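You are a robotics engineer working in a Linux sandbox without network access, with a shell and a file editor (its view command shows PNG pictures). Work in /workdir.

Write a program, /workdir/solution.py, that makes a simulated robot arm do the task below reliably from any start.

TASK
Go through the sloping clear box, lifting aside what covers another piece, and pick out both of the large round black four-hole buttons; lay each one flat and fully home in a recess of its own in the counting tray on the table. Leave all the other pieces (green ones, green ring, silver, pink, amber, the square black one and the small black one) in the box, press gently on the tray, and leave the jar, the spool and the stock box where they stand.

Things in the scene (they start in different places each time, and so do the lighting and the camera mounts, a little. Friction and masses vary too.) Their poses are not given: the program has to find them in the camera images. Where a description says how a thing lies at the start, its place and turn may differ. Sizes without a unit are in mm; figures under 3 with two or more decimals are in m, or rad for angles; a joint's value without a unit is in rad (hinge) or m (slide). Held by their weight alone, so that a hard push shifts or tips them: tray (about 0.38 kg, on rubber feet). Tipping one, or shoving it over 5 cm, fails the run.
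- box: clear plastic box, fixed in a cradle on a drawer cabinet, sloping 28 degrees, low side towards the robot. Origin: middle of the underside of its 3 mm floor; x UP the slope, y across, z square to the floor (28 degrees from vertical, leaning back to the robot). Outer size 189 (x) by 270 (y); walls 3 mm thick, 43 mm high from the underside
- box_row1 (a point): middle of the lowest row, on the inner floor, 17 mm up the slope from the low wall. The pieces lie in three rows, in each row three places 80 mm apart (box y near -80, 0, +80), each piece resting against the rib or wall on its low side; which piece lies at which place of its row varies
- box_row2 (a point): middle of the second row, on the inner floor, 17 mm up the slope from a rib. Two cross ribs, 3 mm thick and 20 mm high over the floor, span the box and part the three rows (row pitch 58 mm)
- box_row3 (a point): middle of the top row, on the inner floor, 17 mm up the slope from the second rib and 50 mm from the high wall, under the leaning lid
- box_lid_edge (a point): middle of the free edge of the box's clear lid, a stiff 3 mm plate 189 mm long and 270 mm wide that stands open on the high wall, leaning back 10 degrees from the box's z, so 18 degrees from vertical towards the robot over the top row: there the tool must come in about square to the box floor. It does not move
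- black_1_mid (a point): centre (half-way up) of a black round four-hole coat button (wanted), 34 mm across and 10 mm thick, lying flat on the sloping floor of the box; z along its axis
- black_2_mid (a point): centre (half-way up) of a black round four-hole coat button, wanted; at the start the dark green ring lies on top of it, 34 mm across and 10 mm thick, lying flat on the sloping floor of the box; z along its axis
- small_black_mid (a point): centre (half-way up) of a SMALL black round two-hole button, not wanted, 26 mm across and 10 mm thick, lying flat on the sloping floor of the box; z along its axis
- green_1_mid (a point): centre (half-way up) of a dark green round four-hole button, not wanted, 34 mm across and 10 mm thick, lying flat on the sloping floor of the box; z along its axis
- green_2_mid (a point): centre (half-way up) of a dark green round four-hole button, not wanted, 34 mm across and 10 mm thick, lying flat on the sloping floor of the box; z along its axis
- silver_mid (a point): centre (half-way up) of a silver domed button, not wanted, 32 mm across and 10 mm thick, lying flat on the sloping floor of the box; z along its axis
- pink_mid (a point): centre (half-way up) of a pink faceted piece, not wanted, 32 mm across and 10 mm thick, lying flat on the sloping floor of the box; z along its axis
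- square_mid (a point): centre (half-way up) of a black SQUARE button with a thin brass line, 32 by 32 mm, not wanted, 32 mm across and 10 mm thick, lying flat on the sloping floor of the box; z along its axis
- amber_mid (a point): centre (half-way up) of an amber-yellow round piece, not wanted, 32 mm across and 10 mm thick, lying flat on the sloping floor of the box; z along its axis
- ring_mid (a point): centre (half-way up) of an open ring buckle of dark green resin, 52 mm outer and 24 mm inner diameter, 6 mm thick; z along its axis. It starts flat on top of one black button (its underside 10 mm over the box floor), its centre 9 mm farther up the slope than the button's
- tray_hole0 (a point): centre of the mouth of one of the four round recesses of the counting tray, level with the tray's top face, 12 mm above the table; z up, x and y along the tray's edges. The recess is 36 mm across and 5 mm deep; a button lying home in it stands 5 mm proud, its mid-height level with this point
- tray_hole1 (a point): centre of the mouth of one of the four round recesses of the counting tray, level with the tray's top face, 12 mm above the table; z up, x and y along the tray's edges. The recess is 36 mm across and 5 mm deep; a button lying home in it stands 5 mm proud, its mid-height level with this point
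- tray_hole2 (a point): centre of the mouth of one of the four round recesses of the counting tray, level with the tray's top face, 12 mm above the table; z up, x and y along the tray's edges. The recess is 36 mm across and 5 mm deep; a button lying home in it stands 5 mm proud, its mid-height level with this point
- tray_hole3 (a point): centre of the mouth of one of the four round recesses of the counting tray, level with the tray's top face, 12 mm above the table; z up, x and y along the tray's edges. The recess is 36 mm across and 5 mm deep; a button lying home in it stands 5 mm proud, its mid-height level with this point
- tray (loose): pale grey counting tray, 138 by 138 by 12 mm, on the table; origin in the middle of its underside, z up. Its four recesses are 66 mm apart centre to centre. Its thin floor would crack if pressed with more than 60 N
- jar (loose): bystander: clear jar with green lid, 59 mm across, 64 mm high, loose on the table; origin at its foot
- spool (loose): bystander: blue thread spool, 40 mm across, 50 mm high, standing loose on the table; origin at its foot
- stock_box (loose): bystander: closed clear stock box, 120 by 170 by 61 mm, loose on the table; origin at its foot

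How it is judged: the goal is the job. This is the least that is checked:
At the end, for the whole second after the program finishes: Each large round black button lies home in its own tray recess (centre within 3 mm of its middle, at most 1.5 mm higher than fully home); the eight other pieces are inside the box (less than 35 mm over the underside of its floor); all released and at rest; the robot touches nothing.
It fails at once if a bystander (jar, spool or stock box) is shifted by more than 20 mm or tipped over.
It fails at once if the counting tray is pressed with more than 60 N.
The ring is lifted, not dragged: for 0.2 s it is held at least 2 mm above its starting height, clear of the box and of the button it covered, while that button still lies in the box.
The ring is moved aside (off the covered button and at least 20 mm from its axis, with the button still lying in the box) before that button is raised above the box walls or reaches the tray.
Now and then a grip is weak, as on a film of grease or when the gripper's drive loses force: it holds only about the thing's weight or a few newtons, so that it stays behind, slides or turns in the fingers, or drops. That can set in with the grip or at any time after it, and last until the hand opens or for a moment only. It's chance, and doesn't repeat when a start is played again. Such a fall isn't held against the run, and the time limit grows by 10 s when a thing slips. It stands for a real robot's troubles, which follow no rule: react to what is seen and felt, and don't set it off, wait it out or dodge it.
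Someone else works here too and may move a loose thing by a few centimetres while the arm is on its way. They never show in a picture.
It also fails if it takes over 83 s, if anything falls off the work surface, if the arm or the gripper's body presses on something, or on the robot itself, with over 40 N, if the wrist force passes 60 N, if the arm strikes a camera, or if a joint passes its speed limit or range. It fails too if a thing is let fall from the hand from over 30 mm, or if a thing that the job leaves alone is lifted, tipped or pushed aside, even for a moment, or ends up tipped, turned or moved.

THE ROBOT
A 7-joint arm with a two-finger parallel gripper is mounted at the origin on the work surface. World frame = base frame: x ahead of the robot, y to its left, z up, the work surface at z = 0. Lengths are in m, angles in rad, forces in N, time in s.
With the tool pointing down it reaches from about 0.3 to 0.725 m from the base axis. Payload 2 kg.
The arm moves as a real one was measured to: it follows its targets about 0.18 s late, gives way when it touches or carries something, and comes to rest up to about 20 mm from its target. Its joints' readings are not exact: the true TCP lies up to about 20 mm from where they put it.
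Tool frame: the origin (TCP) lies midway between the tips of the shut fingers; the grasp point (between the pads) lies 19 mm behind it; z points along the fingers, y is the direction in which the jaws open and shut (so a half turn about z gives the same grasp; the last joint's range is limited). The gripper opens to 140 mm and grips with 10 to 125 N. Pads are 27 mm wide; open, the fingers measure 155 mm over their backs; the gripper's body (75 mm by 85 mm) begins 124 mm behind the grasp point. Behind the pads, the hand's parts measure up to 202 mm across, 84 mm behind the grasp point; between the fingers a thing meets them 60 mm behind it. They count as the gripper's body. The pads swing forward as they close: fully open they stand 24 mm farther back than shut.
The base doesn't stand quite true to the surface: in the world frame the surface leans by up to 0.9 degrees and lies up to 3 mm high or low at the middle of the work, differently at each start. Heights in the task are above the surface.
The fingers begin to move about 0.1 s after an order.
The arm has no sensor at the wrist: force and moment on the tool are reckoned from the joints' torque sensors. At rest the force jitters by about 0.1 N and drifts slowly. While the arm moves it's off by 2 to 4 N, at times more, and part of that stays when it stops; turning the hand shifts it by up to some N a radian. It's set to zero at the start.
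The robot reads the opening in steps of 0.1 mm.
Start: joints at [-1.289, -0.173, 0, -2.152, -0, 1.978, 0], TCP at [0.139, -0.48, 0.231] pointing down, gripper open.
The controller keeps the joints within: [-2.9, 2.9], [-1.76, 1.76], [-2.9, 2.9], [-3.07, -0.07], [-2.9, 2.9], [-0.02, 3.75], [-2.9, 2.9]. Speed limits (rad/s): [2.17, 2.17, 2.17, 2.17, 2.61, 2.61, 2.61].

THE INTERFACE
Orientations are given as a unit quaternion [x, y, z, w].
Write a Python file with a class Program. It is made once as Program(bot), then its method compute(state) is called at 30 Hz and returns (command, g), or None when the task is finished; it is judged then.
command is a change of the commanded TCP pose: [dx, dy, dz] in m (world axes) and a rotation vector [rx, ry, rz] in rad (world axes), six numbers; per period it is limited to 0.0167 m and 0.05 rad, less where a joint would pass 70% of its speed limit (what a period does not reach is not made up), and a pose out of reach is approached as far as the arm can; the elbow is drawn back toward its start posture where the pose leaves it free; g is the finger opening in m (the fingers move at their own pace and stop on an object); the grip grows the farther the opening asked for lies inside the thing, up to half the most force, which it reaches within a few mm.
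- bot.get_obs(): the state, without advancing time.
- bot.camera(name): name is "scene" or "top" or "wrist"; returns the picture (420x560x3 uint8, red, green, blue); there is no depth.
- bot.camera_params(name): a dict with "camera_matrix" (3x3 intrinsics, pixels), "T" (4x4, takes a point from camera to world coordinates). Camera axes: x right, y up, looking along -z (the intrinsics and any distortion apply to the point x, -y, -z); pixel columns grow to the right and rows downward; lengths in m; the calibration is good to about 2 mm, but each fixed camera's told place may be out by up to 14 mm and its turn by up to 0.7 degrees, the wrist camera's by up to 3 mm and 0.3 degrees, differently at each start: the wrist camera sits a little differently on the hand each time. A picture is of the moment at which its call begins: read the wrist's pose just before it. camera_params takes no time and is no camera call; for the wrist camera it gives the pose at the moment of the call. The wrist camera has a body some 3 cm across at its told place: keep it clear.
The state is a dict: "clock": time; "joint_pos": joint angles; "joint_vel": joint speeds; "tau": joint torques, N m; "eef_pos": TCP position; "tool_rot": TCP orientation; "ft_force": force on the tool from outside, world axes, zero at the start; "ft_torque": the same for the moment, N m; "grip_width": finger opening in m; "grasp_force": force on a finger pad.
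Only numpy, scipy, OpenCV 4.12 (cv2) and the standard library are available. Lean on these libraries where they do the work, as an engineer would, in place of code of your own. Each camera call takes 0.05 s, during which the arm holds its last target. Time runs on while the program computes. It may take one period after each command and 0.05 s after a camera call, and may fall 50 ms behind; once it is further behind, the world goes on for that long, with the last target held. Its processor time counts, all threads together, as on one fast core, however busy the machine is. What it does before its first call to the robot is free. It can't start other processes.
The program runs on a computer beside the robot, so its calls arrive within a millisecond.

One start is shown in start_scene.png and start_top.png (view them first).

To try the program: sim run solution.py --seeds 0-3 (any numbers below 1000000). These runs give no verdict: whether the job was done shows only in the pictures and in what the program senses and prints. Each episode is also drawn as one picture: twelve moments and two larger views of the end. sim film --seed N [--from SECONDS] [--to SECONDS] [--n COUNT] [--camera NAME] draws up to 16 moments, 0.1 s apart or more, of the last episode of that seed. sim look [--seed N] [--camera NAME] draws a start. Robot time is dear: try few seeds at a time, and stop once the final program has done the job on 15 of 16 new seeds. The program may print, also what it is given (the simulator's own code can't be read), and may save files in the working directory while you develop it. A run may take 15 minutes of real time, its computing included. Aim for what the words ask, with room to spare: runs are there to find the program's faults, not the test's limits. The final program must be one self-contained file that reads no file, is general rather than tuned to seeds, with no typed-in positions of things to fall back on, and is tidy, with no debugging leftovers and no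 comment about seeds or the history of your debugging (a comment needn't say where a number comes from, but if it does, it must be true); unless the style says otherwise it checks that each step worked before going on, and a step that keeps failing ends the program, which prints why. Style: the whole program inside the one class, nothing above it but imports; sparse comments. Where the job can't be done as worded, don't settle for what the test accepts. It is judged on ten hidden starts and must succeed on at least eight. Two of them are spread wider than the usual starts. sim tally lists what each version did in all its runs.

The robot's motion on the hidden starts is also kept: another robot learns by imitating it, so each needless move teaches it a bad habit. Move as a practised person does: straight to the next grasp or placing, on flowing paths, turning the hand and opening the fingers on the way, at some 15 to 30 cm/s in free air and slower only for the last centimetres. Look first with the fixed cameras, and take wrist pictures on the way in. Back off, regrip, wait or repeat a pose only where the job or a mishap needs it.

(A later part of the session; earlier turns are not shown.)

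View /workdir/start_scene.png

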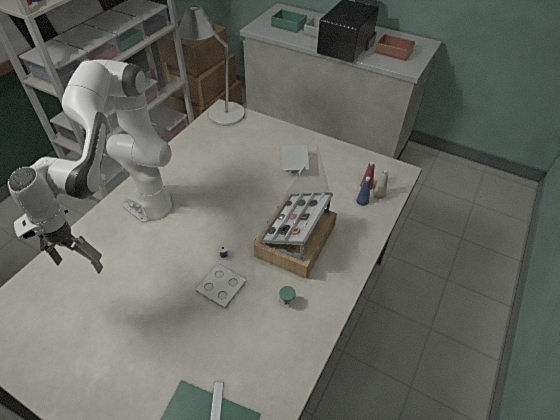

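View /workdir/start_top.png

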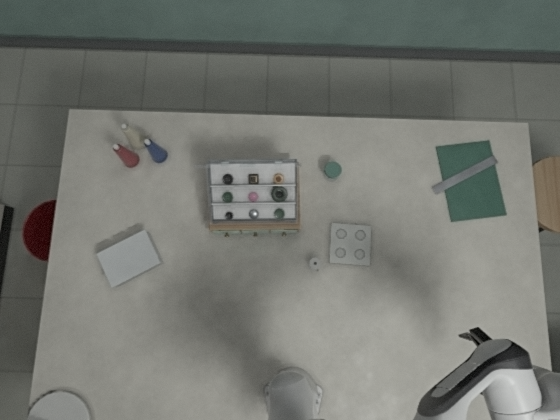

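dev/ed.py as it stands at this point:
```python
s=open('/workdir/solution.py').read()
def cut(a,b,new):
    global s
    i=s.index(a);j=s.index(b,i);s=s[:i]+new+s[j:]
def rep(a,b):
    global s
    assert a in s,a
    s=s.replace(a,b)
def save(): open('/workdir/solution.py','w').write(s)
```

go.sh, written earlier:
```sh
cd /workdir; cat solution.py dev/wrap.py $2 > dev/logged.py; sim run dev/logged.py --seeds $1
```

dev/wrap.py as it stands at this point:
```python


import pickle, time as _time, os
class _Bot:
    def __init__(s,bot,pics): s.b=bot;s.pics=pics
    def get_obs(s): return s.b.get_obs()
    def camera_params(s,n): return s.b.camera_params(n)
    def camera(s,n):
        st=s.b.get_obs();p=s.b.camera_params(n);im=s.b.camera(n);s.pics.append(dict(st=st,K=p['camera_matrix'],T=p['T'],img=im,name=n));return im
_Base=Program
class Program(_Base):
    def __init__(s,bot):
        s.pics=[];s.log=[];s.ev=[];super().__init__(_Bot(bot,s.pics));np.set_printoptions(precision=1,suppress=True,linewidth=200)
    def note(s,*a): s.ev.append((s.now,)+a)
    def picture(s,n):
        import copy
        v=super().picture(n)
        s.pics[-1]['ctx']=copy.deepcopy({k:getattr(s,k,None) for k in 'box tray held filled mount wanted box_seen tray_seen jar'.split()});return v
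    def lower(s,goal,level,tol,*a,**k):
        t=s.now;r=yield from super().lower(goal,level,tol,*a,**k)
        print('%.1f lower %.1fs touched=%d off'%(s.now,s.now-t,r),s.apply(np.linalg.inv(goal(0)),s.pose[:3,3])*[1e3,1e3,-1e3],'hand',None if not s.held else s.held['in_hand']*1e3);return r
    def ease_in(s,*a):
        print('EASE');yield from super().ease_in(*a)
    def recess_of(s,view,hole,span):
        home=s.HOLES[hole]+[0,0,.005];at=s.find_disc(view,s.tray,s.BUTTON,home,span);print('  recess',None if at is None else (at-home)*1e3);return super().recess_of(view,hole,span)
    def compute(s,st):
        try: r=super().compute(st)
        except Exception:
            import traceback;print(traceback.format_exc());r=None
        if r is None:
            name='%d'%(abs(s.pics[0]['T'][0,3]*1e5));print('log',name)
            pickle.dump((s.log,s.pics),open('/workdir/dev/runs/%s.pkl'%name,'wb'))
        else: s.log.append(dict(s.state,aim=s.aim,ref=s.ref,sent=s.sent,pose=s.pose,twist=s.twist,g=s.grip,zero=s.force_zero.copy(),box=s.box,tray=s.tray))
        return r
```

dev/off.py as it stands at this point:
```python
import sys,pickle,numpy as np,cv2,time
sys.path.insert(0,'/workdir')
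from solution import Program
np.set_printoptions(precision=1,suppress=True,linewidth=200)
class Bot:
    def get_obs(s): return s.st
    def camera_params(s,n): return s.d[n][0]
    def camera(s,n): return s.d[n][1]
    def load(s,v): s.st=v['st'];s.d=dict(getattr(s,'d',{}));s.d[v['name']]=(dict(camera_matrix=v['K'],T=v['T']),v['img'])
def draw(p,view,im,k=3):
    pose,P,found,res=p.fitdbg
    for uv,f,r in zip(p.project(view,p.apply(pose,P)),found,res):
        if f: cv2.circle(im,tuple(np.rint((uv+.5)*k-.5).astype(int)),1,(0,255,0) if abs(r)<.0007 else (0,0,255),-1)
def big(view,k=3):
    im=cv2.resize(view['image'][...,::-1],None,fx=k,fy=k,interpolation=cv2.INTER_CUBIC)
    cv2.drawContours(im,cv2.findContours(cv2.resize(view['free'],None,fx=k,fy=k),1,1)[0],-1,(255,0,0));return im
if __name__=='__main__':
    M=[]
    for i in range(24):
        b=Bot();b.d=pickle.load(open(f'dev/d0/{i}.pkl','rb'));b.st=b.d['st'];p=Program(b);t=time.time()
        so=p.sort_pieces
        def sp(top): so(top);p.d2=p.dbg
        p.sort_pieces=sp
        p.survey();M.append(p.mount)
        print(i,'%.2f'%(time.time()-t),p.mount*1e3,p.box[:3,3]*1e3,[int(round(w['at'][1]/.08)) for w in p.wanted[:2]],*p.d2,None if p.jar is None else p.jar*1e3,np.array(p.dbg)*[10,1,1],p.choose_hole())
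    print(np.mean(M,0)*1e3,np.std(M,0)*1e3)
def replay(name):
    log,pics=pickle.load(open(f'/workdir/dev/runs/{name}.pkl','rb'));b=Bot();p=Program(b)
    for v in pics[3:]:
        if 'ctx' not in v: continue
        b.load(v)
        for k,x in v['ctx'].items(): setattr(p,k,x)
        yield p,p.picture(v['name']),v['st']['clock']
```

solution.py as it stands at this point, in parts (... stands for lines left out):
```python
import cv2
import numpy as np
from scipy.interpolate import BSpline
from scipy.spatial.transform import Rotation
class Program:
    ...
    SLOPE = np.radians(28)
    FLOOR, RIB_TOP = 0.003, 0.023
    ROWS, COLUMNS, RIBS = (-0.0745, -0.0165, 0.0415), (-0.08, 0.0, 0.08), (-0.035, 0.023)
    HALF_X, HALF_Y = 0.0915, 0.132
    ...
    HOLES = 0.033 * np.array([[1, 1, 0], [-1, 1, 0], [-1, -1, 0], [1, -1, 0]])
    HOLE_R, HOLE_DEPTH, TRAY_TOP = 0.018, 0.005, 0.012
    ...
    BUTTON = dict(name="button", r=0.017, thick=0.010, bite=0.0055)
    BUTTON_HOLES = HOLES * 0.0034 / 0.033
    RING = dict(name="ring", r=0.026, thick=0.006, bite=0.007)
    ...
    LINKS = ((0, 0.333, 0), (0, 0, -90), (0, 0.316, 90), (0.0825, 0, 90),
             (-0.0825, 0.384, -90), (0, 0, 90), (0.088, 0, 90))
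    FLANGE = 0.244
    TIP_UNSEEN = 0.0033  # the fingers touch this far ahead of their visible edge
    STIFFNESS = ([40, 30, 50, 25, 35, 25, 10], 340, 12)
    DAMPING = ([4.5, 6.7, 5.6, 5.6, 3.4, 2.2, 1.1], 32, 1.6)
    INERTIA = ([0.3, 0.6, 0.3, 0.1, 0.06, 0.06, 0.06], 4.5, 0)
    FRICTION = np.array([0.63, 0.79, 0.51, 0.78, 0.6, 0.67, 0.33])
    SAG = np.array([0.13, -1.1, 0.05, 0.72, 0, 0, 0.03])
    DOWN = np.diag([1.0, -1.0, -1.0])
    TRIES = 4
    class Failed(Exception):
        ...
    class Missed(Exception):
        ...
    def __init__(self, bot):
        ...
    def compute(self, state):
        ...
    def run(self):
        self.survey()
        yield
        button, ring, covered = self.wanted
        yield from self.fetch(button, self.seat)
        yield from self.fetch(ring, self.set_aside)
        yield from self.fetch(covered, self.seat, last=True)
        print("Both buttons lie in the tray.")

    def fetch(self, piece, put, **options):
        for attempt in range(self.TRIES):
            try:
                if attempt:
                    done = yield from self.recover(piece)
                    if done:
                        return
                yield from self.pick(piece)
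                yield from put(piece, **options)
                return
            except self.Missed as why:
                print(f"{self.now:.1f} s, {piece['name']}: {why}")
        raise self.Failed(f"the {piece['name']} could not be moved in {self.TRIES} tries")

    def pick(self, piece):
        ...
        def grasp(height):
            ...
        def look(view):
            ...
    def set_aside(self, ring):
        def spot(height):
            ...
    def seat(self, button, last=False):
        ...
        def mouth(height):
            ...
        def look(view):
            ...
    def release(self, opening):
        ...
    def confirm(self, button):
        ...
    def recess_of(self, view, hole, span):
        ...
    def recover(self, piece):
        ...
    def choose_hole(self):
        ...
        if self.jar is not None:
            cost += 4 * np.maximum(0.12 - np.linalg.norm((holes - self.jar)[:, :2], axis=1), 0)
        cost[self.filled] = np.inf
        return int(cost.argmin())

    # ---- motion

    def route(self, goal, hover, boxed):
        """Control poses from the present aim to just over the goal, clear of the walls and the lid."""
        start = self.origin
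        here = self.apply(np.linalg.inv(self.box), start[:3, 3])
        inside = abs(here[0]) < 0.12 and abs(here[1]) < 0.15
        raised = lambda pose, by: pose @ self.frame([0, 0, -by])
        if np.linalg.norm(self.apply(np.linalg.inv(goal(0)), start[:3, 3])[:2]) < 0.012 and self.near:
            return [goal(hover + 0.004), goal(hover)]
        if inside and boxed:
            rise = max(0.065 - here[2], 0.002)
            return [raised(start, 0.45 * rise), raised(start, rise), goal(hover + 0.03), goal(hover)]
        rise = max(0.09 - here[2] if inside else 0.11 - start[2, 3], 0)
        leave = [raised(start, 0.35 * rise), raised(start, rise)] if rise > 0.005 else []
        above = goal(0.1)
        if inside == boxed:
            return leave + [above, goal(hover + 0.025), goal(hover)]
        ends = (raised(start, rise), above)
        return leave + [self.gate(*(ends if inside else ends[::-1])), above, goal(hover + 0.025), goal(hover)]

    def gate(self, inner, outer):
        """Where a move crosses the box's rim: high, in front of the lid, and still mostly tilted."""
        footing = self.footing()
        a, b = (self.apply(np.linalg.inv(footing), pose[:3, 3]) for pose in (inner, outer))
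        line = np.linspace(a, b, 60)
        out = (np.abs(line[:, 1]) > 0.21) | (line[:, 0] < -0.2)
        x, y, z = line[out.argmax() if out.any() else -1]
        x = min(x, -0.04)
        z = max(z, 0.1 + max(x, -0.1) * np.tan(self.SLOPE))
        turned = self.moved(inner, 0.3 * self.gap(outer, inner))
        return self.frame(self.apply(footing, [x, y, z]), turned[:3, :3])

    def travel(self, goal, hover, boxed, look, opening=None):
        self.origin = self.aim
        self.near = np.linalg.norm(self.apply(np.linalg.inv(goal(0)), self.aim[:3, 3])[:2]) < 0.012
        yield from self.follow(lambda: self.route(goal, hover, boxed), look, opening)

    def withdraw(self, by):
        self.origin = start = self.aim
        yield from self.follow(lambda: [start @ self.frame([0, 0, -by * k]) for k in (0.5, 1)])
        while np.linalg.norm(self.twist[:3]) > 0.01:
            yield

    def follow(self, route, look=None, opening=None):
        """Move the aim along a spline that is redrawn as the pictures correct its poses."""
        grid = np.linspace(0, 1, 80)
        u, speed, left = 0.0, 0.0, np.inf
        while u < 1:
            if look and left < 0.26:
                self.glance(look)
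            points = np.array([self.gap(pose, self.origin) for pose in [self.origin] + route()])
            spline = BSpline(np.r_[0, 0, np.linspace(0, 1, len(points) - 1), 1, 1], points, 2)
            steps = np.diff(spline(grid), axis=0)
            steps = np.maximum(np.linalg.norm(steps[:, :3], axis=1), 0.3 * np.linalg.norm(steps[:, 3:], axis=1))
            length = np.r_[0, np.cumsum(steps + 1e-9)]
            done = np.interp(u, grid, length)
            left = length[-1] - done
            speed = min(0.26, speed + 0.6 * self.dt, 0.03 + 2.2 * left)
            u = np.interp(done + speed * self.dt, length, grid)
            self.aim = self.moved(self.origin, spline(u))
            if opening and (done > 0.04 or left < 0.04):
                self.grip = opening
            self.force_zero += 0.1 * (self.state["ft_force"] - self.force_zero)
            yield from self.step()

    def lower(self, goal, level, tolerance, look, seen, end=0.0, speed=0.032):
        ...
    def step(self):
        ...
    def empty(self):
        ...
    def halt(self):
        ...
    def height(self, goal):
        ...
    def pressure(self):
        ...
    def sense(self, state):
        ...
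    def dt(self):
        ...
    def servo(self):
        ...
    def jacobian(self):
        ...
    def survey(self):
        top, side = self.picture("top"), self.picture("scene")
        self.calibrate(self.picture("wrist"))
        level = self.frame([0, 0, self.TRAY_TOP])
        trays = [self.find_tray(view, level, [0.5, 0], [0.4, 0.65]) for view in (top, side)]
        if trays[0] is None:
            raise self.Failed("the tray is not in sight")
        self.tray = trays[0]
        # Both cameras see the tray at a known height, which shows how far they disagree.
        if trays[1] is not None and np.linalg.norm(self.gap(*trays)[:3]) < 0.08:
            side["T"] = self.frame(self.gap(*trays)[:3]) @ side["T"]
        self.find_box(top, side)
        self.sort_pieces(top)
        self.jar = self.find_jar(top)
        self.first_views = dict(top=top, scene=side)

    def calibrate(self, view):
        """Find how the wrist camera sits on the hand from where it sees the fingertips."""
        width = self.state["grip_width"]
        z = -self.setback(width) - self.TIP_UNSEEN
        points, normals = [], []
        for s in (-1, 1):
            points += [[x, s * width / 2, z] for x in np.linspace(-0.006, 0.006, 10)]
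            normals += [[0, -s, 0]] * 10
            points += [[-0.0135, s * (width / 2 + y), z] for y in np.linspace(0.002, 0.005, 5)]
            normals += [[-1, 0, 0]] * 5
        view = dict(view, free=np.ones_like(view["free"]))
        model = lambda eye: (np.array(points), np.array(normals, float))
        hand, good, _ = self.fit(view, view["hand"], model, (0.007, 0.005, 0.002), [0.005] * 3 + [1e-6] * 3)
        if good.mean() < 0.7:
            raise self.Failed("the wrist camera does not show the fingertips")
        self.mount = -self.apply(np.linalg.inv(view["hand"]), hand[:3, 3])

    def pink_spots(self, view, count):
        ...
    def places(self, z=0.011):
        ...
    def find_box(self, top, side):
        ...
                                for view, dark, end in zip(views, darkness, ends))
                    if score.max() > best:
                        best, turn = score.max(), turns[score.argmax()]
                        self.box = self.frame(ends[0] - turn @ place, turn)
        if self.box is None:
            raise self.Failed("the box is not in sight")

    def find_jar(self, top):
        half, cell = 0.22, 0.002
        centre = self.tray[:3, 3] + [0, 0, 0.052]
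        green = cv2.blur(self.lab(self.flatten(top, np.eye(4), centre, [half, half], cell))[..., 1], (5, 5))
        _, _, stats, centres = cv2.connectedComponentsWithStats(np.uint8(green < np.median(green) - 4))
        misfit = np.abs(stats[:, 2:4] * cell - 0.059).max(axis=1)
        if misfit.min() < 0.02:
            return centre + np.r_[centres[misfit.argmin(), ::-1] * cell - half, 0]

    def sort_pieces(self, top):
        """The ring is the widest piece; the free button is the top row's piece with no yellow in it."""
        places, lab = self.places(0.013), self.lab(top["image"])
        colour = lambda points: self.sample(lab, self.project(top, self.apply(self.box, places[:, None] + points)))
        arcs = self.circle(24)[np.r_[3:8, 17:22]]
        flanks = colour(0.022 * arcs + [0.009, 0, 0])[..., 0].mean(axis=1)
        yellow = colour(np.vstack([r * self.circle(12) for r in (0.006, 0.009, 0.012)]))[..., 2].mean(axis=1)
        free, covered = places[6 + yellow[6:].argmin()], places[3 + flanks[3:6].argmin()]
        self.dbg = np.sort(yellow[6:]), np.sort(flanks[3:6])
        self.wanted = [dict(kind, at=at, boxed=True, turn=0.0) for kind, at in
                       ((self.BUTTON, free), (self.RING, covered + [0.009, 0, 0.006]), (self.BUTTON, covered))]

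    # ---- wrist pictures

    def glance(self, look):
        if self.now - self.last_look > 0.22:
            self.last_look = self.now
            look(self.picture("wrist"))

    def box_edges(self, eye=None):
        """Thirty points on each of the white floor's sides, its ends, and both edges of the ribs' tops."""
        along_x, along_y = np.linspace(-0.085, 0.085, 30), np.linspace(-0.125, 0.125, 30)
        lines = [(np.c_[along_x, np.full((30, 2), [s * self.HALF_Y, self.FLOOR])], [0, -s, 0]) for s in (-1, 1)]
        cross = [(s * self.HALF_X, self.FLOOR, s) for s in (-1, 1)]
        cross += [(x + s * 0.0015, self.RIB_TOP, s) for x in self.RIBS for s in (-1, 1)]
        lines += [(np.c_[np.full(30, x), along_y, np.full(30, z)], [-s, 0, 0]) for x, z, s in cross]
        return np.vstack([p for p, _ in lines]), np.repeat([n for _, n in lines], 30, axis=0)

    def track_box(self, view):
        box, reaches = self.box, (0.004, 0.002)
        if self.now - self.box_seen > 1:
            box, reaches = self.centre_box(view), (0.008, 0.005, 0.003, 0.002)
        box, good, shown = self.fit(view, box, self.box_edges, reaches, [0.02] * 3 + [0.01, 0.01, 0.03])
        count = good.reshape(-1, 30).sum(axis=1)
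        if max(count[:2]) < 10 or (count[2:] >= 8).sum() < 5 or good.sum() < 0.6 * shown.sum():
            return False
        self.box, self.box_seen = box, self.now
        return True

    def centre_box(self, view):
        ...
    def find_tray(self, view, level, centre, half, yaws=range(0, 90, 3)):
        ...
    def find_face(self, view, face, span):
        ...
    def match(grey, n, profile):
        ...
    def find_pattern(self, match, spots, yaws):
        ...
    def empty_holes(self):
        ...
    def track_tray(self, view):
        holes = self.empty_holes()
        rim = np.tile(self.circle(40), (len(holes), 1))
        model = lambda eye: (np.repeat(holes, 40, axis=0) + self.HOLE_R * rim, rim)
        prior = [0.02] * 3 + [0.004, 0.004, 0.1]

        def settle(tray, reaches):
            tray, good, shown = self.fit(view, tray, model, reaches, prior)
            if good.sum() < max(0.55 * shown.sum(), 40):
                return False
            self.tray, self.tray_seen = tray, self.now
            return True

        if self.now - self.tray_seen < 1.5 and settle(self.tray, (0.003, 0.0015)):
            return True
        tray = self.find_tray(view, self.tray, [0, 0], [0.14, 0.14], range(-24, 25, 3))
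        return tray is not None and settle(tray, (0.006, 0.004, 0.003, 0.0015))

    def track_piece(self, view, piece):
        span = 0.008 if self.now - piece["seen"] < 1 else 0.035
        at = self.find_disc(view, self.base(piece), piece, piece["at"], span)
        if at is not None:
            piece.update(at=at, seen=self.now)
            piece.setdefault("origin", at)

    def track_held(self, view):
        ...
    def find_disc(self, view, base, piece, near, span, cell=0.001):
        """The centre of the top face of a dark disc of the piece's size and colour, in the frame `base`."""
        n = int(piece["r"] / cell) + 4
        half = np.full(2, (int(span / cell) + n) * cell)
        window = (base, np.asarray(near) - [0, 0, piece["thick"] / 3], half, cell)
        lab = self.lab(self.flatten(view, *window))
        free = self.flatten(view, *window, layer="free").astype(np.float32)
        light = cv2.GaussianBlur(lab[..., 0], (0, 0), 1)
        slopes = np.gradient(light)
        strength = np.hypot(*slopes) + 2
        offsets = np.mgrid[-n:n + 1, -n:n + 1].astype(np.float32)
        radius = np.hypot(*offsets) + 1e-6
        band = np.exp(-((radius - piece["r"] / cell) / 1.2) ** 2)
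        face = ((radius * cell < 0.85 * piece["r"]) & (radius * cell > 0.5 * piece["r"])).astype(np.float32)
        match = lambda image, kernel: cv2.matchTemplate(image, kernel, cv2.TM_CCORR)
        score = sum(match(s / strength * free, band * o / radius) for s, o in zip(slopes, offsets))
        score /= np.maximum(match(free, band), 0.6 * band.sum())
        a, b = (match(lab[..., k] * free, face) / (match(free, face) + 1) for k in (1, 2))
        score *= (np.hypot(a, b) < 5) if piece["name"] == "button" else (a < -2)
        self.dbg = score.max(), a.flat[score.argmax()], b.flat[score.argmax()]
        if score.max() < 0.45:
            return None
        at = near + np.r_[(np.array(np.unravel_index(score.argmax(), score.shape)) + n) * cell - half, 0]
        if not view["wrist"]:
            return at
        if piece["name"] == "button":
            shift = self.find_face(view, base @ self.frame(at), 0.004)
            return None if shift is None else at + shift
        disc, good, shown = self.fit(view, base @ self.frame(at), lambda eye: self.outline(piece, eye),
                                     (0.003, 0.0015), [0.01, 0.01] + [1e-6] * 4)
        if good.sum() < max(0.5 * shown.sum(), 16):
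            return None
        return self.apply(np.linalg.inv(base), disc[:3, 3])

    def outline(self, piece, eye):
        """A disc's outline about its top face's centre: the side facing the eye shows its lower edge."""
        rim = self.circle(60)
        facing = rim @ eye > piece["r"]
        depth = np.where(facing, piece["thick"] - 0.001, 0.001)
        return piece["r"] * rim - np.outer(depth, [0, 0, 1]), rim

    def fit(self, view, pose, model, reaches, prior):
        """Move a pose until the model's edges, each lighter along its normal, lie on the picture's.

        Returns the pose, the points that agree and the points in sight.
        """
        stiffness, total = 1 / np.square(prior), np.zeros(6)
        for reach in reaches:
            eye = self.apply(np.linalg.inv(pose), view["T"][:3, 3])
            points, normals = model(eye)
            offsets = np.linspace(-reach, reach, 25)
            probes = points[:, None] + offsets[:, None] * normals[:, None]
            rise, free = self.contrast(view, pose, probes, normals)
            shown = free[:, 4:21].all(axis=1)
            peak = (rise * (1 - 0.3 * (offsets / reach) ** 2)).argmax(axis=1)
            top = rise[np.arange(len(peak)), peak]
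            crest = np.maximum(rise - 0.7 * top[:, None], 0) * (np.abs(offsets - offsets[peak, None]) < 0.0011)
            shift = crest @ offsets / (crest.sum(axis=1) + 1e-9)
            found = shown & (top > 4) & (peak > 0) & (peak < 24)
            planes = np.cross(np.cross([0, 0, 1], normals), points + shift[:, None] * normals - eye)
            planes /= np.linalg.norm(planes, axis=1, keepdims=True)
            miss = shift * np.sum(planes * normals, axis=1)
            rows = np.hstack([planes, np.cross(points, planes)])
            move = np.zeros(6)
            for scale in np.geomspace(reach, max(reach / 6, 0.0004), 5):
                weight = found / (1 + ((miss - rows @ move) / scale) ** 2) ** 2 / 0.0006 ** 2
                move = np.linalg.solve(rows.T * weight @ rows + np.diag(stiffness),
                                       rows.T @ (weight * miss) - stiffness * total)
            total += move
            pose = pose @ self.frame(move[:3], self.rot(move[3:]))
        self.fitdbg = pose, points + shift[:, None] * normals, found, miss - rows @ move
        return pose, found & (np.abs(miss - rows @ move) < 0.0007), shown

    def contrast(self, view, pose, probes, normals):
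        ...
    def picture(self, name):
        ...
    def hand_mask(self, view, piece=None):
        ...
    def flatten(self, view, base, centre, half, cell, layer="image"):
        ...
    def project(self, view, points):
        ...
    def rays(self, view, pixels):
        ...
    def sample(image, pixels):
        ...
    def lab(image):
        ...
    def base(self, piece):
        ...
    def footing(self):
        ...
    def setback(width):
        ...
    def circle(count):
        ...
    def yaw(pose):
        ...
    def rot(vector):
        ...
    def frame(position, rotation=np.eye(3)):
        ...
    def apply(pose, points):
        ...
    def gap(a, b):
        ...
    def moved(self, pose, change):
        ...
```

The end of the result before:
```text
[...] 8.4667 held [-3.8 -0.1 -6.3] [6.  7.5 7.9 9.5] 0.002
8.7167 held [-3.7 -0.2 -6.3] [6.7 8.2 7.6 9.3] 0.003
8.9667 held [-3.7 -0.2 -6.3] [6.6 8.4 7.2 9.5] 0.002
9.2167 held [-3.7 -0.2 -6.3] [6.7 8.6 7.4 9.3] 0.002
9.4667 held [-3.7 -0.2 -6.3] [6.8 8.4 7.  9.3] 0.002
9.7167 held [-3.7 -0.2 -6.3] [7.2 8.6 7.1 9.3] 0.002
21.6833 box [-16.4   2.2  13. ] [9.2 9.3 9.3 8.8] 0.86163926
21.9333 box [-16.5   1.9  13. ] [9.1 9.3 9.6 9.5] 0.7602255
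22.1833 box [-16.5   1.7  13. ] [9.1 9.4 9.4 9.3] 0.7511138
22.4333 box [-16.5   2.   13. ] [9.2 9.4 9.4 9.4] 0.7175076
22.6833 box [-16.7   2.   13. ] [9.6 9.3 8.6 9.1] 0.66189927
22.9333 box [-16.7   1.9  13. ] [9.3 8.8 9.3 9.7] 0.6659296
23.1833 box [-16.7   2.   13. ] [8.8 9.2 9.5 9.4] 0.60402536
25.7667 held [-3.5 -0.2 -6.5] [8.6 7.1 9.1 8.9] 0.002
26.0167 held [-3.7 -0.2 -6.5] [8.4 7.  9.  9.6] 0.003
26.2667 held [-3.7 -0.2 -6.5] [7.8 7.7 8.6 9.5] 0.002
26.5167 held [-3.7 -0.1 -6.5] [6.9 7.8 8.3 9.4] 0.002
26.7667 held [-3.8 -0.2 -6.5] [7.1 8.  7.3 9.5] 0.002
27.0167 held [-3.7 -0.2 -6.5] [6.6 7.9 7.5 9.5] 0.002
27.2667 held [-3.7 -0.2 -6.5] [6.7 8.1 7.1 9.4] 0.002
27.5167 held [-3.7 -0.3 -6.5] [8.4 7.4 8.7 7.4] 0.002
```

```bash
cd /workdir/dev; python3 - <<'E'
from ed import *
cut("    def fetch(","    def route(",'''    def fetch(self, piece, put):
        for attempt in range(self.TRIES):
            try:
                if attempt and (yield from self.recover(piece)):
                    return
                if not self.held:
                    yield from self.pick(piece)
                yield from put(piece)
                return
            except self.Missed as why:
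                print(f"{self.now:.1f} s, {piece['name']}: {why}")
        raise self.Failed(f"the {piece['name']} could not be moved in {self.TRIES} tries")

    def pick(self, piece):
        size, boxed = 2 * piece["r"], piece["boxed"]
        piece["seen"] = -np.inf

        def grasp(height):
            x, y, top = piece["at"]
            if boxed:
                row = min(self.ROWS, key=lambda r: abs(r + 0.0105 - x))
                x = np.clip(x, row + 0.003, row + 0.018)
            z = top - piece["bite"] - self.setback(size) + height
            return self.base(piece) @ self.frame([x, y, z], self.rot([0, 0, piece["turn"]]) @ self.DOWN)

        def look(view):
            if not boxed or self.track_box(view):
                self.track_piece(view, piece)

        opening = size + 2 * piece["slack"]
        yield from self.travel(grasp, 0.028, boxed, look, opening)
        depth = 0.0 if boxed else -0.025
        touched = yield from self.lower(grasp, 0.028, 0.002, look, lambda: piece["seen"], end=depth)
        if not boxed and touched:
            # Outside the box the height is known only by touch.
            piece["at"][2] = self.pose[2, 3] + self.setback(opening) + piece["proud"]
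            self.aim = grasp(max(piece["bite"] + 0.001 - piece["proud"], 0))
        elif not boxed or touched and self.height(grasp) > piece["bite"] - 0.002:
            raise self.Missed("the fingers did not get down beside it")
        start, firm = self.now, 0
        while firm < 2 and self.now - start < 1.2:
            self.grip = max(size - 0.005, self.grip - (0.003 if boxed else 0.0015))
            yield
            firm = firm + 1 if self.state["grasp_force"] > 15 else 0
        if self.empty() or self.state["grip_width"] > size + 0.002:
            raise self.Missed("it is not between the fingers")
        x, _, z = self.apply(np.linalg.inv(self.pose) @ self.base(piece), piece["at"])
        piece["in_hand"] = np.array([x, 0, z])
        self.held = piece
        piece["left"] = True

    def set_aside(self, ring):
        def spot(height):
            x = self.RIBS[1] + 0.0035 + ring["r"] - min(ring["in_hand"][0], 0.004)
            y = np.clip(self.wanted[0]["home"][1], self.COLUMNS[0], self.COLUMNS[2])
            under = max(ring["in_hand"][2] + ring["thick"], -self.setback(2 * ring["r"]))
            return self.box @ self.frame([x, y, self.FLOOR + under + 0.0005 + height], self.DOWN)

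        yield from self.travel(spot, 0.032, True, self.track_box)
        yield from self.lower(spot, 0.032, 0.002, self.track_box, lambda: self.box_seen)
        ring["at"] = self.apply(np.linalg.inv(self.box) @ self.pose, ring["in_hand"])
        yield from self.release(2 * ring["r"] + 0.01)
        if self.find_disc(self.picture("wrist"), self.box, ring, ring["at"], 0.012) is None:
            raise self.Missed("it does not lie where it was put")

    def seat(self, button):
        hole = self.choose_hole()
        turn = self.yaw(self.box)

        def mouth(height):
            hand = self.rot(np.cross([0, 0, 1], self.tray[:3, 2])) @ self.rot([0, 0, turn]) @ self.DOWN
            under = button["in_hand"] + [0, 0, button["thick"]]
            return self.frame(self.apply(self.tray, self.HOLES[hole] + [0, 0, height]) - hand @ under, hand)

        def look(view):
            self.track_tray(view)
            self.track_held(view)

        room = min(self.HOLE_DEPTH, button["in_hand"][2] + button["thick"] + self.setback(2 * button["r"]))
        for _ in range(2):
            yield from self.travel(mouth, 0.010, False, look)
            yield from self.lower(mouth, 0.010, 0.0006, look, lambda: self.tray_seen, -room - 0.004, 0.018)
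            entered = self.height(mouth) < -room / 2
            if entered:
                break
        button.update(boxed=False, turn=turn, at=self.apply(self.pose, button["in_hand"]))
        yield from self.release(2 * button["r"] + 0.014)
        if not (yield from self.is_home(button, hole, sure=entered and not button["strayed"])):
            raise self.Missed("it does not lie flat in the recess")

    def release(self, opening):
        self.held, self.grip = None, opening
        start = self.now
        while self.state["grip_width"] < opening - 0.002:
            if self.now - start > 1.5:
                raise self.Failed("the fingers do not open")
            yield

    def is_home(self, button, hole, sure):
        """See that the button is centred in the recess and, where in doubt, feel that it lies flat."""
        self.filled.append(hole)
        view = self.picture("wrist")
        self.track_tray(view)
        self.filled.pop()
        top = self.HOLES[hole] + [0, 0, button["thick"] - self.HOLE_DEPTH]
        offset = self.find_face(view, self.tray @ self.frame(top), 0.004)
        self.dbg4 = offset
        if offset is None or np.linalg.norm(offset) > 0.002:
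            return False
        if not sure or np.linalg.norm(offset) > 0.0013:
            hand = self.rot([0, 0, self.yaw(self.aim @ self.frame([0, 0, 0], self.DOWN))]) @ self.DOWN
            face = lambda height: self.frame(self.apply(self.tray, top + [0, 0, height]), hand)
            yield from self.travel(face, 0.014, False, None)
            self.grip = 0.004
            yield from self.lower(face, 0.014, 0.002, None, lambda: self.now, -0.004, 0.015)
            if self.height(face) > 0.002:
                return False
        self.filled.append(hole)
        return True

    def choose_hole(self):
        """A free recess clear of the box and the bystanders, with the others in the wrist camera's view."""
        holes = self.apply(self.tray, self.HOLES)
        cost = 4 * np.maximum(0.11 - self.to_cabinet(holes), 0) - holes @ self.footing()[:3, 0]
        cost += 4 * np.maximum(0.08 - self.to_bystanders(holes), 0)
        cost[self.filled] = np.inf
        return int(cost.argmin())

    # ---- mishaps

    def recover(self, piece):
        """Get ready for another try. Tells whether the piece already lies well."""
        if self.held:
            yield from self.withdraw(0.08)
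            return False
        if self.state["grip_width"] < 0.02:
            yield from self.withdraw(0.015)
        self.grip = 2 * piece["r"] + 0.017
        piece["strayed"] = True
        lookouts = [(lambda h: self.box @ self.frame([0.035, 0, 0.11 + h / 5], self.DOWN), True),
                    (lambda h: self.frame(self.tray[:3, 3] + [0, 0, 0.2 + h / 5], self.footing()[:3, :3] @ self.DOWN),
                     False)]
        while not (yield from self.locate(piece)):
            if not lookouts:
                raise self.Failed(f"the {piece['name']} is nowhere in sight")
            goal, boxed = lookouts.pop(0)
            yield from self.travel(goal, 0, boxed, None, 0.1)
        if piece["boxed"]:
            self.size_up_in_box(piece)
            dx, dy, _ = np.abs(piece["at"] - self.wanted[2]["at"])
            return piece["name"] == "ring" and (dx > 0.048 or dy > 0.066)
        if piece["name"] == "ring":
            raise self.Failed("the ring has fallen out of the box")
        x, y, _ = self.apply(np.linalg.inv(self.tray), piece["at"])
        apart = np.linalg.norm(self.HOLES[:, :2] - [x, y], axis=1)
        if apart.min() < 0.0025 and "felt" not in piece:
            piece["felt"] = True
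            if (yield from self.is_home(piece, int(apart.argmin()), sure=False)):
                return True
            yield from self.withdraw(0.015)
        self.size_up_outside(piece, on_tray=max(abs(x), abs(y)) < 0.069, recess=apart.min())
        return False

    def locate(self, piece):
        """Look until two sightings agree."""
        start, last = self.now, None
        while self.now - start < (1.2 if last is None else 3):
            pause = self.now
            while self.now - pause < 0.2:
                yield
            boxed, at = self.sight(piece)
            if at is not None and last is not None and np.linalg.norm(at - last) < 0.004:
                piece.update(boxed=boxed, at=at)
                return True
            last = at
        return False

    def sight(self, piece):
        view = self.picture("wrist")
        self.track_box(view)
        at = self.find_disc(view, self.box, piece, [0, 0, 0.015], 0.125, 0.0015)
        if at is not None and abs(at[0]) < self.HALF_X:
            return True, at
        if piece["name"] == "ring":
            return False, None
        self.track_tray(view)
        near = np.r_[(self.tray[:2, 3] + self.box[:2, 3]) / 2, self.tray[2, 3]]
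        for name in ("wrist", "scene", "top"):
            if name != "wrist":
                view = self.picture(name)
                view["free"] = self.changes(view, self.first_views[name])
            at = self.find_disc(view, np.eye(4), piece, near, 0.42, 0.002)
            if at is not None:
                return False, at
        return False, None

    def changes(self, view, first):
        """The pixels around what has turned dark since the start, the hand left out."""
        view["T"] = first["T"]
        now, before = (cv2.blur(v["grey"], (3, 3)) for v in (view, first))
        changed = cv2.dilate(np.uint8(now < 0.55 * before), np.ones((9, 9)))
        axis = self.project(view, self.apply(self.pose, [[0, 0, -0.02], [0, 0, -0.08], [0, 0, -0.3]])).astype(int)
        cv2.line(changed, axis[0], axis[1], 0, 24)
        return cv2.line(changed, axis[1], axis[2], 0, 50)

    def size_up_in_box(self, piece):
        """Set a dropped piece's height, and the room for the fingers, from what lies around it."""
        gone = [p["home"] for p in self.wanted if p["name"] == "button" and (p["left"] or p is piece)]
        others = [p for p in self.places() if all(np.linalg.norm((p - g)[:2]) > 0.03 for g in gone)]
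        x, y, _ = piece["at"]
        dx, dy = np.abs(np.array(others)[:, :2] - [x, y]).T
        on_piece = np.hypot(dx, dy).min() < piece["r"] + 0.009
        on_rib = np.abs(np.array(self.RIBS) - x).min() < piece["r"] - 0.005
        raised = on_piece or on_rib and piece["name"] == "ring"
        piece["at"][2] = self.FLOOR + piece["thick"] + (0.01 if raised else 0)
        piece["bite"] = 0.0045 if raised and piece["name"] == "ring" else self.BUTTON["bite"]
        gaps = np.r_[self.HALF_Y - abs(y), [] if raised else dy[dx < 0.03] - 0.017] - piece["r"]
        piece.update(turn=0.0, slack=np.clip(gaps.min() - 0.01, 0.002, 0.0085))

    def size_up_outside(self, button, on_tray, recess):
        """Set a stray button's height, and turn the jaws to where they have room."""
        proud = button["thick"] - (self.HOLE_DEPTH if recess < 0.0025 else 0.0025 if recess < 0.015 else 0)
        button["at"][2] = self.tray[2, 3] + proud - (0 if on_tray else self.TRAY_TOP)
        # A button tilted on a rim is levelled by gripping it across the last grip.
        liked = button["turn"] + (np.pi / 2 if recess < 0.0025 and "felt" in button else 0)
        costs = {}
        for turn in self.yaw(self.box) + np.radians(np.arange(-90, 91, 10)):
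            parts = lambda points: button["at"] + np.array(points) @ self.rot([0, 0, turn]).T
            pads = parts([[x, y, 0] for x in (-0.0135, 0.0135) for y in (-0.034, -0.018, 0.018, 0.034)])
            hand = parts([[0, -0.075, 0], [0, 0.075, 0], [-0.085, 0, 0], [0.04, 0, 0]])
            gaps = [self.to_bystanders(pads) - 0.015, self.to_cabinet(hand)]
            gaps += [np.linalg.norm((pads - self.apply(self.tray, self.HOLES[k]))[:, :2], axis=1) - 0.017
                     for k in self.filled]
            if not on_tray:
                gaps.append(np.abs(self.apply(np.linalg.inv(self.tray), pads)[:, :2]).max(axis=1) - 0.069)
            costs[turn] = np.maximum(0.008 - np.concatenate(gaps), 0).sum() + 0.002 * np.sin(turn - liked) ** 2
        button.update(turn=min(costs, key=costs.get), proud=proud, slack=0.0085)

    def to_cabinet(self, points):
        outside = np.abs(self.apply(np.linalg.inv(self.footing()), points)[:, :2]) - [0.115, 0.15]
        return np.linalg.norm(np.maximum(outside, 0), axis=1) + np.minimum(outside.max(axis=1), 0)

    def to_bystanders(self, points):
        gaps = [np.linalg.norm((points - at)[:, :2], axis=1) - radius for at, radius in self.bystanders]
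        return np.min(gaps + [np.ones(len(points))], axis=0)

    # ---- motion

''')
cut("    def route(","    def gate(",'''    def travel(self, goal, hover, boxed, look, opening=None):
        """Go to `hover` over the goal, clear of the box's walls and lid."""
        start = self.aim
        x, y, z = self.apply(np.linalg.inv(self.box), start[:3, 3])
        inside = abs(x) < 0.13 and abs(y) < 0.16
        below = np.linalg.norm(self.apply(np.linalg.inv(goal(0)), start[:3, 3])[:2]) < 0.006
        rise = max((0.065 if boxed else 0.09) - z if inside else 0.11 - start[2, 3], 0)
        leave = [start @ self.frame([0, 0, -k * rise]) for k in (0.4, 1)]

        def route():
            if below:
                return [goal(hover + 0.004), goal(hover)]
            if inside and boxed:
                return leave + [goal(hover + 0.035), goal(hover + 0.012), goal(hover)]
            arrive = [goal(0.1), goal(hover + 0.03), goal(hover)]
            if inside == boxed:
                return leave + arrive
            ends = (leave[1], arrive[0]) if inside else (arrive[0], leave[1])
            return leave + [self.gate(*ends)] + arrive

        yield from self.follow(route, look, opening)

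''')
cut("    def travel(self, goal, hover, boxed, look, opening=None):\n        self.origin","    def follow(",'''    def withdraw(self, by):
        start = self.aim
        yield from self.follow(lambda: [start @ self.frame([0, 0, -k * by]) for k in (0.5, 1)])
        while np.linalg.norm(self.twist[:3]) > 0.01:
            yield

''')
rep("u, speed, left = 0.0, 0.0, np.inf","start, u, speed, left = self.aim, 0.0, 0.0, np.inf")
rep("self.origin","start")
rep("line = np.linspace(a, b, 60)","line = np.linspace(a, b, 300)")
rep('''        yield from self.fetch(covered, self.seat, last=True)
''','''        yield from self.fetch(covered, self.seat)
        yield from self.withdraw(0.06)
''')
rep('''            piece.setdefault("origin", at)
''','''            if not piece["left"]:
                piece["home"] = at
''')
rep("dict(kind, at=at, boxed=True, turn=0.0) for kind, at in","dict(kind, at=at, home=at, **untouched) for kind, at in")
rep("        self.wanted = [","        untouched = dict(boxed=True, left=False, strayed=False, turn=0.0, slack=0.0085)\n        self.wanted = [")
rep("        self.jar = self.find_jar(top)\n",'''        jar, spool = self.find_tint(top, 1, 0.064, 0.059), self.find_tint(side, 2, 0.025, 0.04)
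        self.bystanders = [(at, r) for at, r in ((jar, 0.03), (spool, 0.02)) if at is not None]
''')
cut("    def find_jar","    def sort_pieces",'''    def find_tint(self, view, channel, height, size):
        """A green (channel 1) or blue (channel 2) patch of the given size near the tray, if there is one."""
        half, cell = 0.3, 0.002
        centre = np.r_[self.tray[:2, 3], height]
        tint = cv2.blur(self.lab(self.flatten(view, np.eye(4), centre, [half, half], cell))[..., channel], (5, 5))
        _, _, stats, centres = cv2.connectedComponentsWithStats(np.uint8(tint < np.median(tint) - 5))
        misfit = np.abs(stats[:, 2:4] * cell - size).max(axis=1)
        if misfit.min() < 0.02:
            return centre + np.r_[centres[misfit.argmin(), ::-1] * cell - half, 0]

''')
cut("        a, b = (match(lab","    def outline",'''        lightness, a, b = (match(lab[..., k] * free, face) / (match(free, face) + 1) for k in range(3))
        score *= (a < -2.5) if piece["name"] == "ring" else (a > -2.5) & (np.hypot(a, b) < 6)
        if not view["wrist"]:
            score *= lightness < 0.6 * np.median(light)
        for _ in range(5):
            i, j = np.unravel_index(score.argmax(), score.shape)
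            self.dbg = score.max(), a[i, j], b[i, j]
            if score[i, j] < 0.42:
                return None
            cv2.circle(score, (int(j), int(i)), n // 2, 0, -1)
            at = near + np.r_[(np.array([i, j]) + n) * cell - half, 0]
            seated = self.apply(np.linalg.inv(base) @ self.tray, self.HOLES[self.filled])
            if (np.linalg.norm((seated - at)[:, :2], axis=1) < (0.015 if view["wrist"] else 0.035)).any():
                continue
            shift = self.pin_down(view, base @ self.frame(at), piece) if view["wrist"] else 0
            if shift is not None:
                return at + shift

    def pin_down(self, view, top, piece):
        """Where exactly the piece lies in the frame `top`: a button by its holes, the ring by its outline."""
        if piece["name"] == "button":
            return self.find_face(view, top, 0.005)
        rim = self.circle(60)
        model = lambda eye: (piece["r"] * rim - [0, 0, piece["thick"] / 2], rim)
        found, good, shown = self.fit(view, top, model, (0.003, 0.002), [0.01, 0.01] + [1e-6] * 4)
        if good.sum() >= max(0.3 * shown.sum(), 12):
            return self.apply(np.linalg.inv(top), found[:3, 3])

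''')
cut("    def outline","    def fit(","")
# models no longer depend on the eye
rep("model = lambda eye: (piece","model = (piece")
rep("model = lambda eye: (np.array(points), np.array(normals, float))","model = np.array(points), np.array(normals, float)")
rep("model = lambda eye: (np.repeat(holes, 40, axis=0) + self.HOLE_R * rim, rim)","model = np.repeat(holes, 40, axis=0) + self.HOLE_R * rim, rim")
rep("def box_edges(self, eye=None)","def box_edges(self)");rep("box, self.box_edges, reaches","box, self.box_edges(), reaches")
rep("            points, normals = model(eye)\n","");rep("        stiffness, total = 1","        points, normals = model\n        stiffness, total = 1")
rep("TRIES = 4","TRIES = 5")
save()
w=open('wrap.py').read()
i=w.index("    def ease_in");j=w.index("    def compute")
w=w[:i]+'''    def is_home(s,*a,**k):
        r=yield from super().is_home(*a,**k);print('  home',r,k,None if s.dbg4 is None else s.dbg4*1e3,s.dbg2);return r
    def sight(s,p):
        r=super().sight(p);print('  %.1f sight'%s.now,r[0],None if r[1] is None else r[1]*1e3);return r
'''+w[j:]
w=w.replace("tray_seen jar","tray_seen bystanders")
open('wrap.py','w').write(w)
o=open('off.py').read().replace("None if p.jar is None else p.jar*1e3,np.array(p.dbg)*[10,1,1],","[(b[0]*1e3).round() for b in p.bystanders],");open('off.py','w').write(o)
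E
cd ..; python3 dev/off.py | cut -c1-4,90-; bash dev/go.sh 4-7
```

```text
0 0.[array([ 743., -118.,   64.])] 3
1 0.array([ 755., -172.,   64.]), array([ 346., -113.,   25.])] 3
2 0.array([782., -91.,  64.]), array([422., -69.,  25.])] 3
3 0.[array([ 678., -144.,   64.])] 3
4 0.array([ 693., -131.,   64.]), array([383., -40.,  25.])] 3
5 0.array([403., -42.,  25.])] 3
6 0.array([ 755., -135.,   64.]), array([395.,  -6.,  25.])] 3
7 0.rray([746., -93.,  64.])] 3
8 0.array([ 713., -168.,   64.]), array([ 358., -108.,   25.])] 3
9 0.array([378., -39.,  25.])] 3
10 0 [array([ 725., -122.,   64.])] 3
11 0 [] 3
12 0ray([ 674., -136.,   64.]), array([396., -76.,  25.])] 3
13 03
14 0[array([ 757., -107.,   64.]), array([358., -17.,  25.])] 0
15 0] [array([ 728., -133.,   64.]), array([350., -52.,  25.])] 3
16 0 [array([ 686., -124.,   64.]), array([330., -35.,  25.])] 3
17 0
18 0[array([ 694., -162.,   64.]), array([403., -32.,  25.])] 3
19 0 [array([ 771., -101.,   64.]), array([402., -75.,  25.])] 3
20 0 [array([ 694., -154.,   64.])] 3
21 0ay([ 763., -166.,   64.]), array([426., -60.,  25.])] 3
22 0 [array([ 719., -104.,   64.])] 3
23 0rray([ 698., -125.,   64.]), array([369., -72.,  25.])] 3
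[-0.
seed 4: ran (28.08 s, 0.25 s of it while the program computed)
  peaks (forces smoothed over 0.04 s; joint_speed as a share of its limit): {'wrist_N': 6.2, 'joint_speed': 0.45}
  printed:
    5.2 lower 1.1s touched=0 off [-0.1 -0.2  0.5] hand None
    9.6 lower 1.5s touched=1 off [ 0.   0.1 -4.7] hand [-3.6 -0.  -6.5]
      home True {'sure': True} [-0.4 -0.1  0. ] [9.4 9.6 9.7 9.4]
    14.1 lower 1.1s touched=0 off [-0.1  0.1  0.9] hand None
    17.3 lower 1.2s touched=1 off [ 1.1  0.3 14.6] hand [-0.5  0.  -9.6]
    20.4 lower 1.2s touched=0 off [-0.3  0.1  0.6] hand None
    25.5 lower 1.4s touched=1 off [-0.3 -0.  -3.4] hand [-4.2 -0.1 -6.3]
      home True {'sure': True} [-0.2  0.3  0. ] [9.5 9.6 9.1 9.3]
    Both buttons lie in the tray.
    log 32603
seed 5: ran (29.33 s, 0.25 s of it while the program computed)
  peaks (forces smoothed over 0.04 s; joint_speed as a share of its limit): {'wrist_N': 7.8, 'joint_speed': 0.34}
  printed:
    5.6 lower 1.1s touched=0 off [-0.3 -0.2  0.8] hand None
    10.8 lower 1.3s touched=1 off [-0.3  0.  -2.6] hand [-5.  -0.2 -6.8]
      home True {'sure': True} [-0.4  0.3  0. ] [9.  9.1 9.5 9.4]
    15.5 lower 1.3s touched=0 off [-0.1  0.   0.5] hand None
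    18.6 lower 1.3s touched=0 off [-0.1  0.1  0.5] hand [-0.8  0.  -9.3]
    21.4 lower 1.2s touched=0 off [-0.1  0.1  0.7] hand None
    26.8 lower 1.6s touched=1 off [-0.   0.1 -4.3] hand [-3.8 -0.3 -6.3]
      home True {'sure': True} [-0.6  0.1  0. ] [9.2 9.2 9.  9.1]
    Both buttons lie in the tray.
    log 32563
seed 6: ran (26.09 s, 0.33 s of it while the program computed)
  peaks (forces smoothed over 0.04 s; joint_speed as a share of its limit): {'wrist_N': 9.43, 'joint_speed': 0.47}
  printed:
    5.2 lower 1.2s touched=0 off [ 0.2 -0.4  0.7] hand None
    9.5 lower 1.4s touched=1 off [-0.   0.1 -5.6] hand [-3.6 -0.1 -6.4]
      home True {'sure': True} [-0.6  0.3  0. ] [9.4 9.5 9.3 8.7]
    13.4 lower 1.1s touched=0 off [-0.1 -0.1  0.5] hand None
    16.4 lower 1.3s touched=0 off [-0.1  0.2  1. ] hand [-0.8  0.  -9.3]
    19.0 lower 1.2s touched=0 off [-0.3  0.1  0.4] hand None
    23.5 lower 1.4s touched=1 off [-0.2  0.2 -3.8] hand [-3.7 -0.  -6.4]
      home True {'sure': True} [-0.4  0.2  0. ] [9.3 9.1 9.2 9. ]
    Both buttons lie in the tray.
    log 36365
seed 7: ran (27.89 s, 0.29 s of it while the program computed)
  peaks (forces smoothed over 0.04 s; joint_speed as a share of its limit): {'wrist_N': 6.17, 'joint_speed': 0.43}
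  printed:
    5.5 lower 1.2s touched=0 off [-0.   0.1  0.4] hand None
    10.2 lower 1.3s touched=1 off [ 0.   0.  -3.4] hand [-3.5 -0.2 -6.6]
      home True {'sure': True} [ 0.2 -0.4  0. ] [9.3 9.3 9.5 9.5]
    15.0 lower 1.4s touched=0 off [-0.   0.2  0.4] hand None
    17.9 lower 1.2s touched=0 off [-0.   0.2  1. ] hand [-0.6  0.  -9.4]
    20.6 lower 1.1s touched=0 off [-0.1  0.1  0.5] hand None
    25.3 lower 1.3s touched=1 off [-0.   0.1 -5.3] hand [-4.  -0.2 -6.4]
      home True {'sure': True} [-0.7 -0.3  0. ] [9.2 8.9 9.4 9.5]
    Both buttons lie in the tray.
    log 29633
seed 4 drawn, picture: /workdir/pics/film_38_4.png
seed 5 drawn, picture: /workdir/pics/film_38_5.png
seed 6 drawn, picture: /workdir/pics/film_38_6.png
seed 7 drawn, picture: /workdir/pics/film_38_7.png
4 run
```

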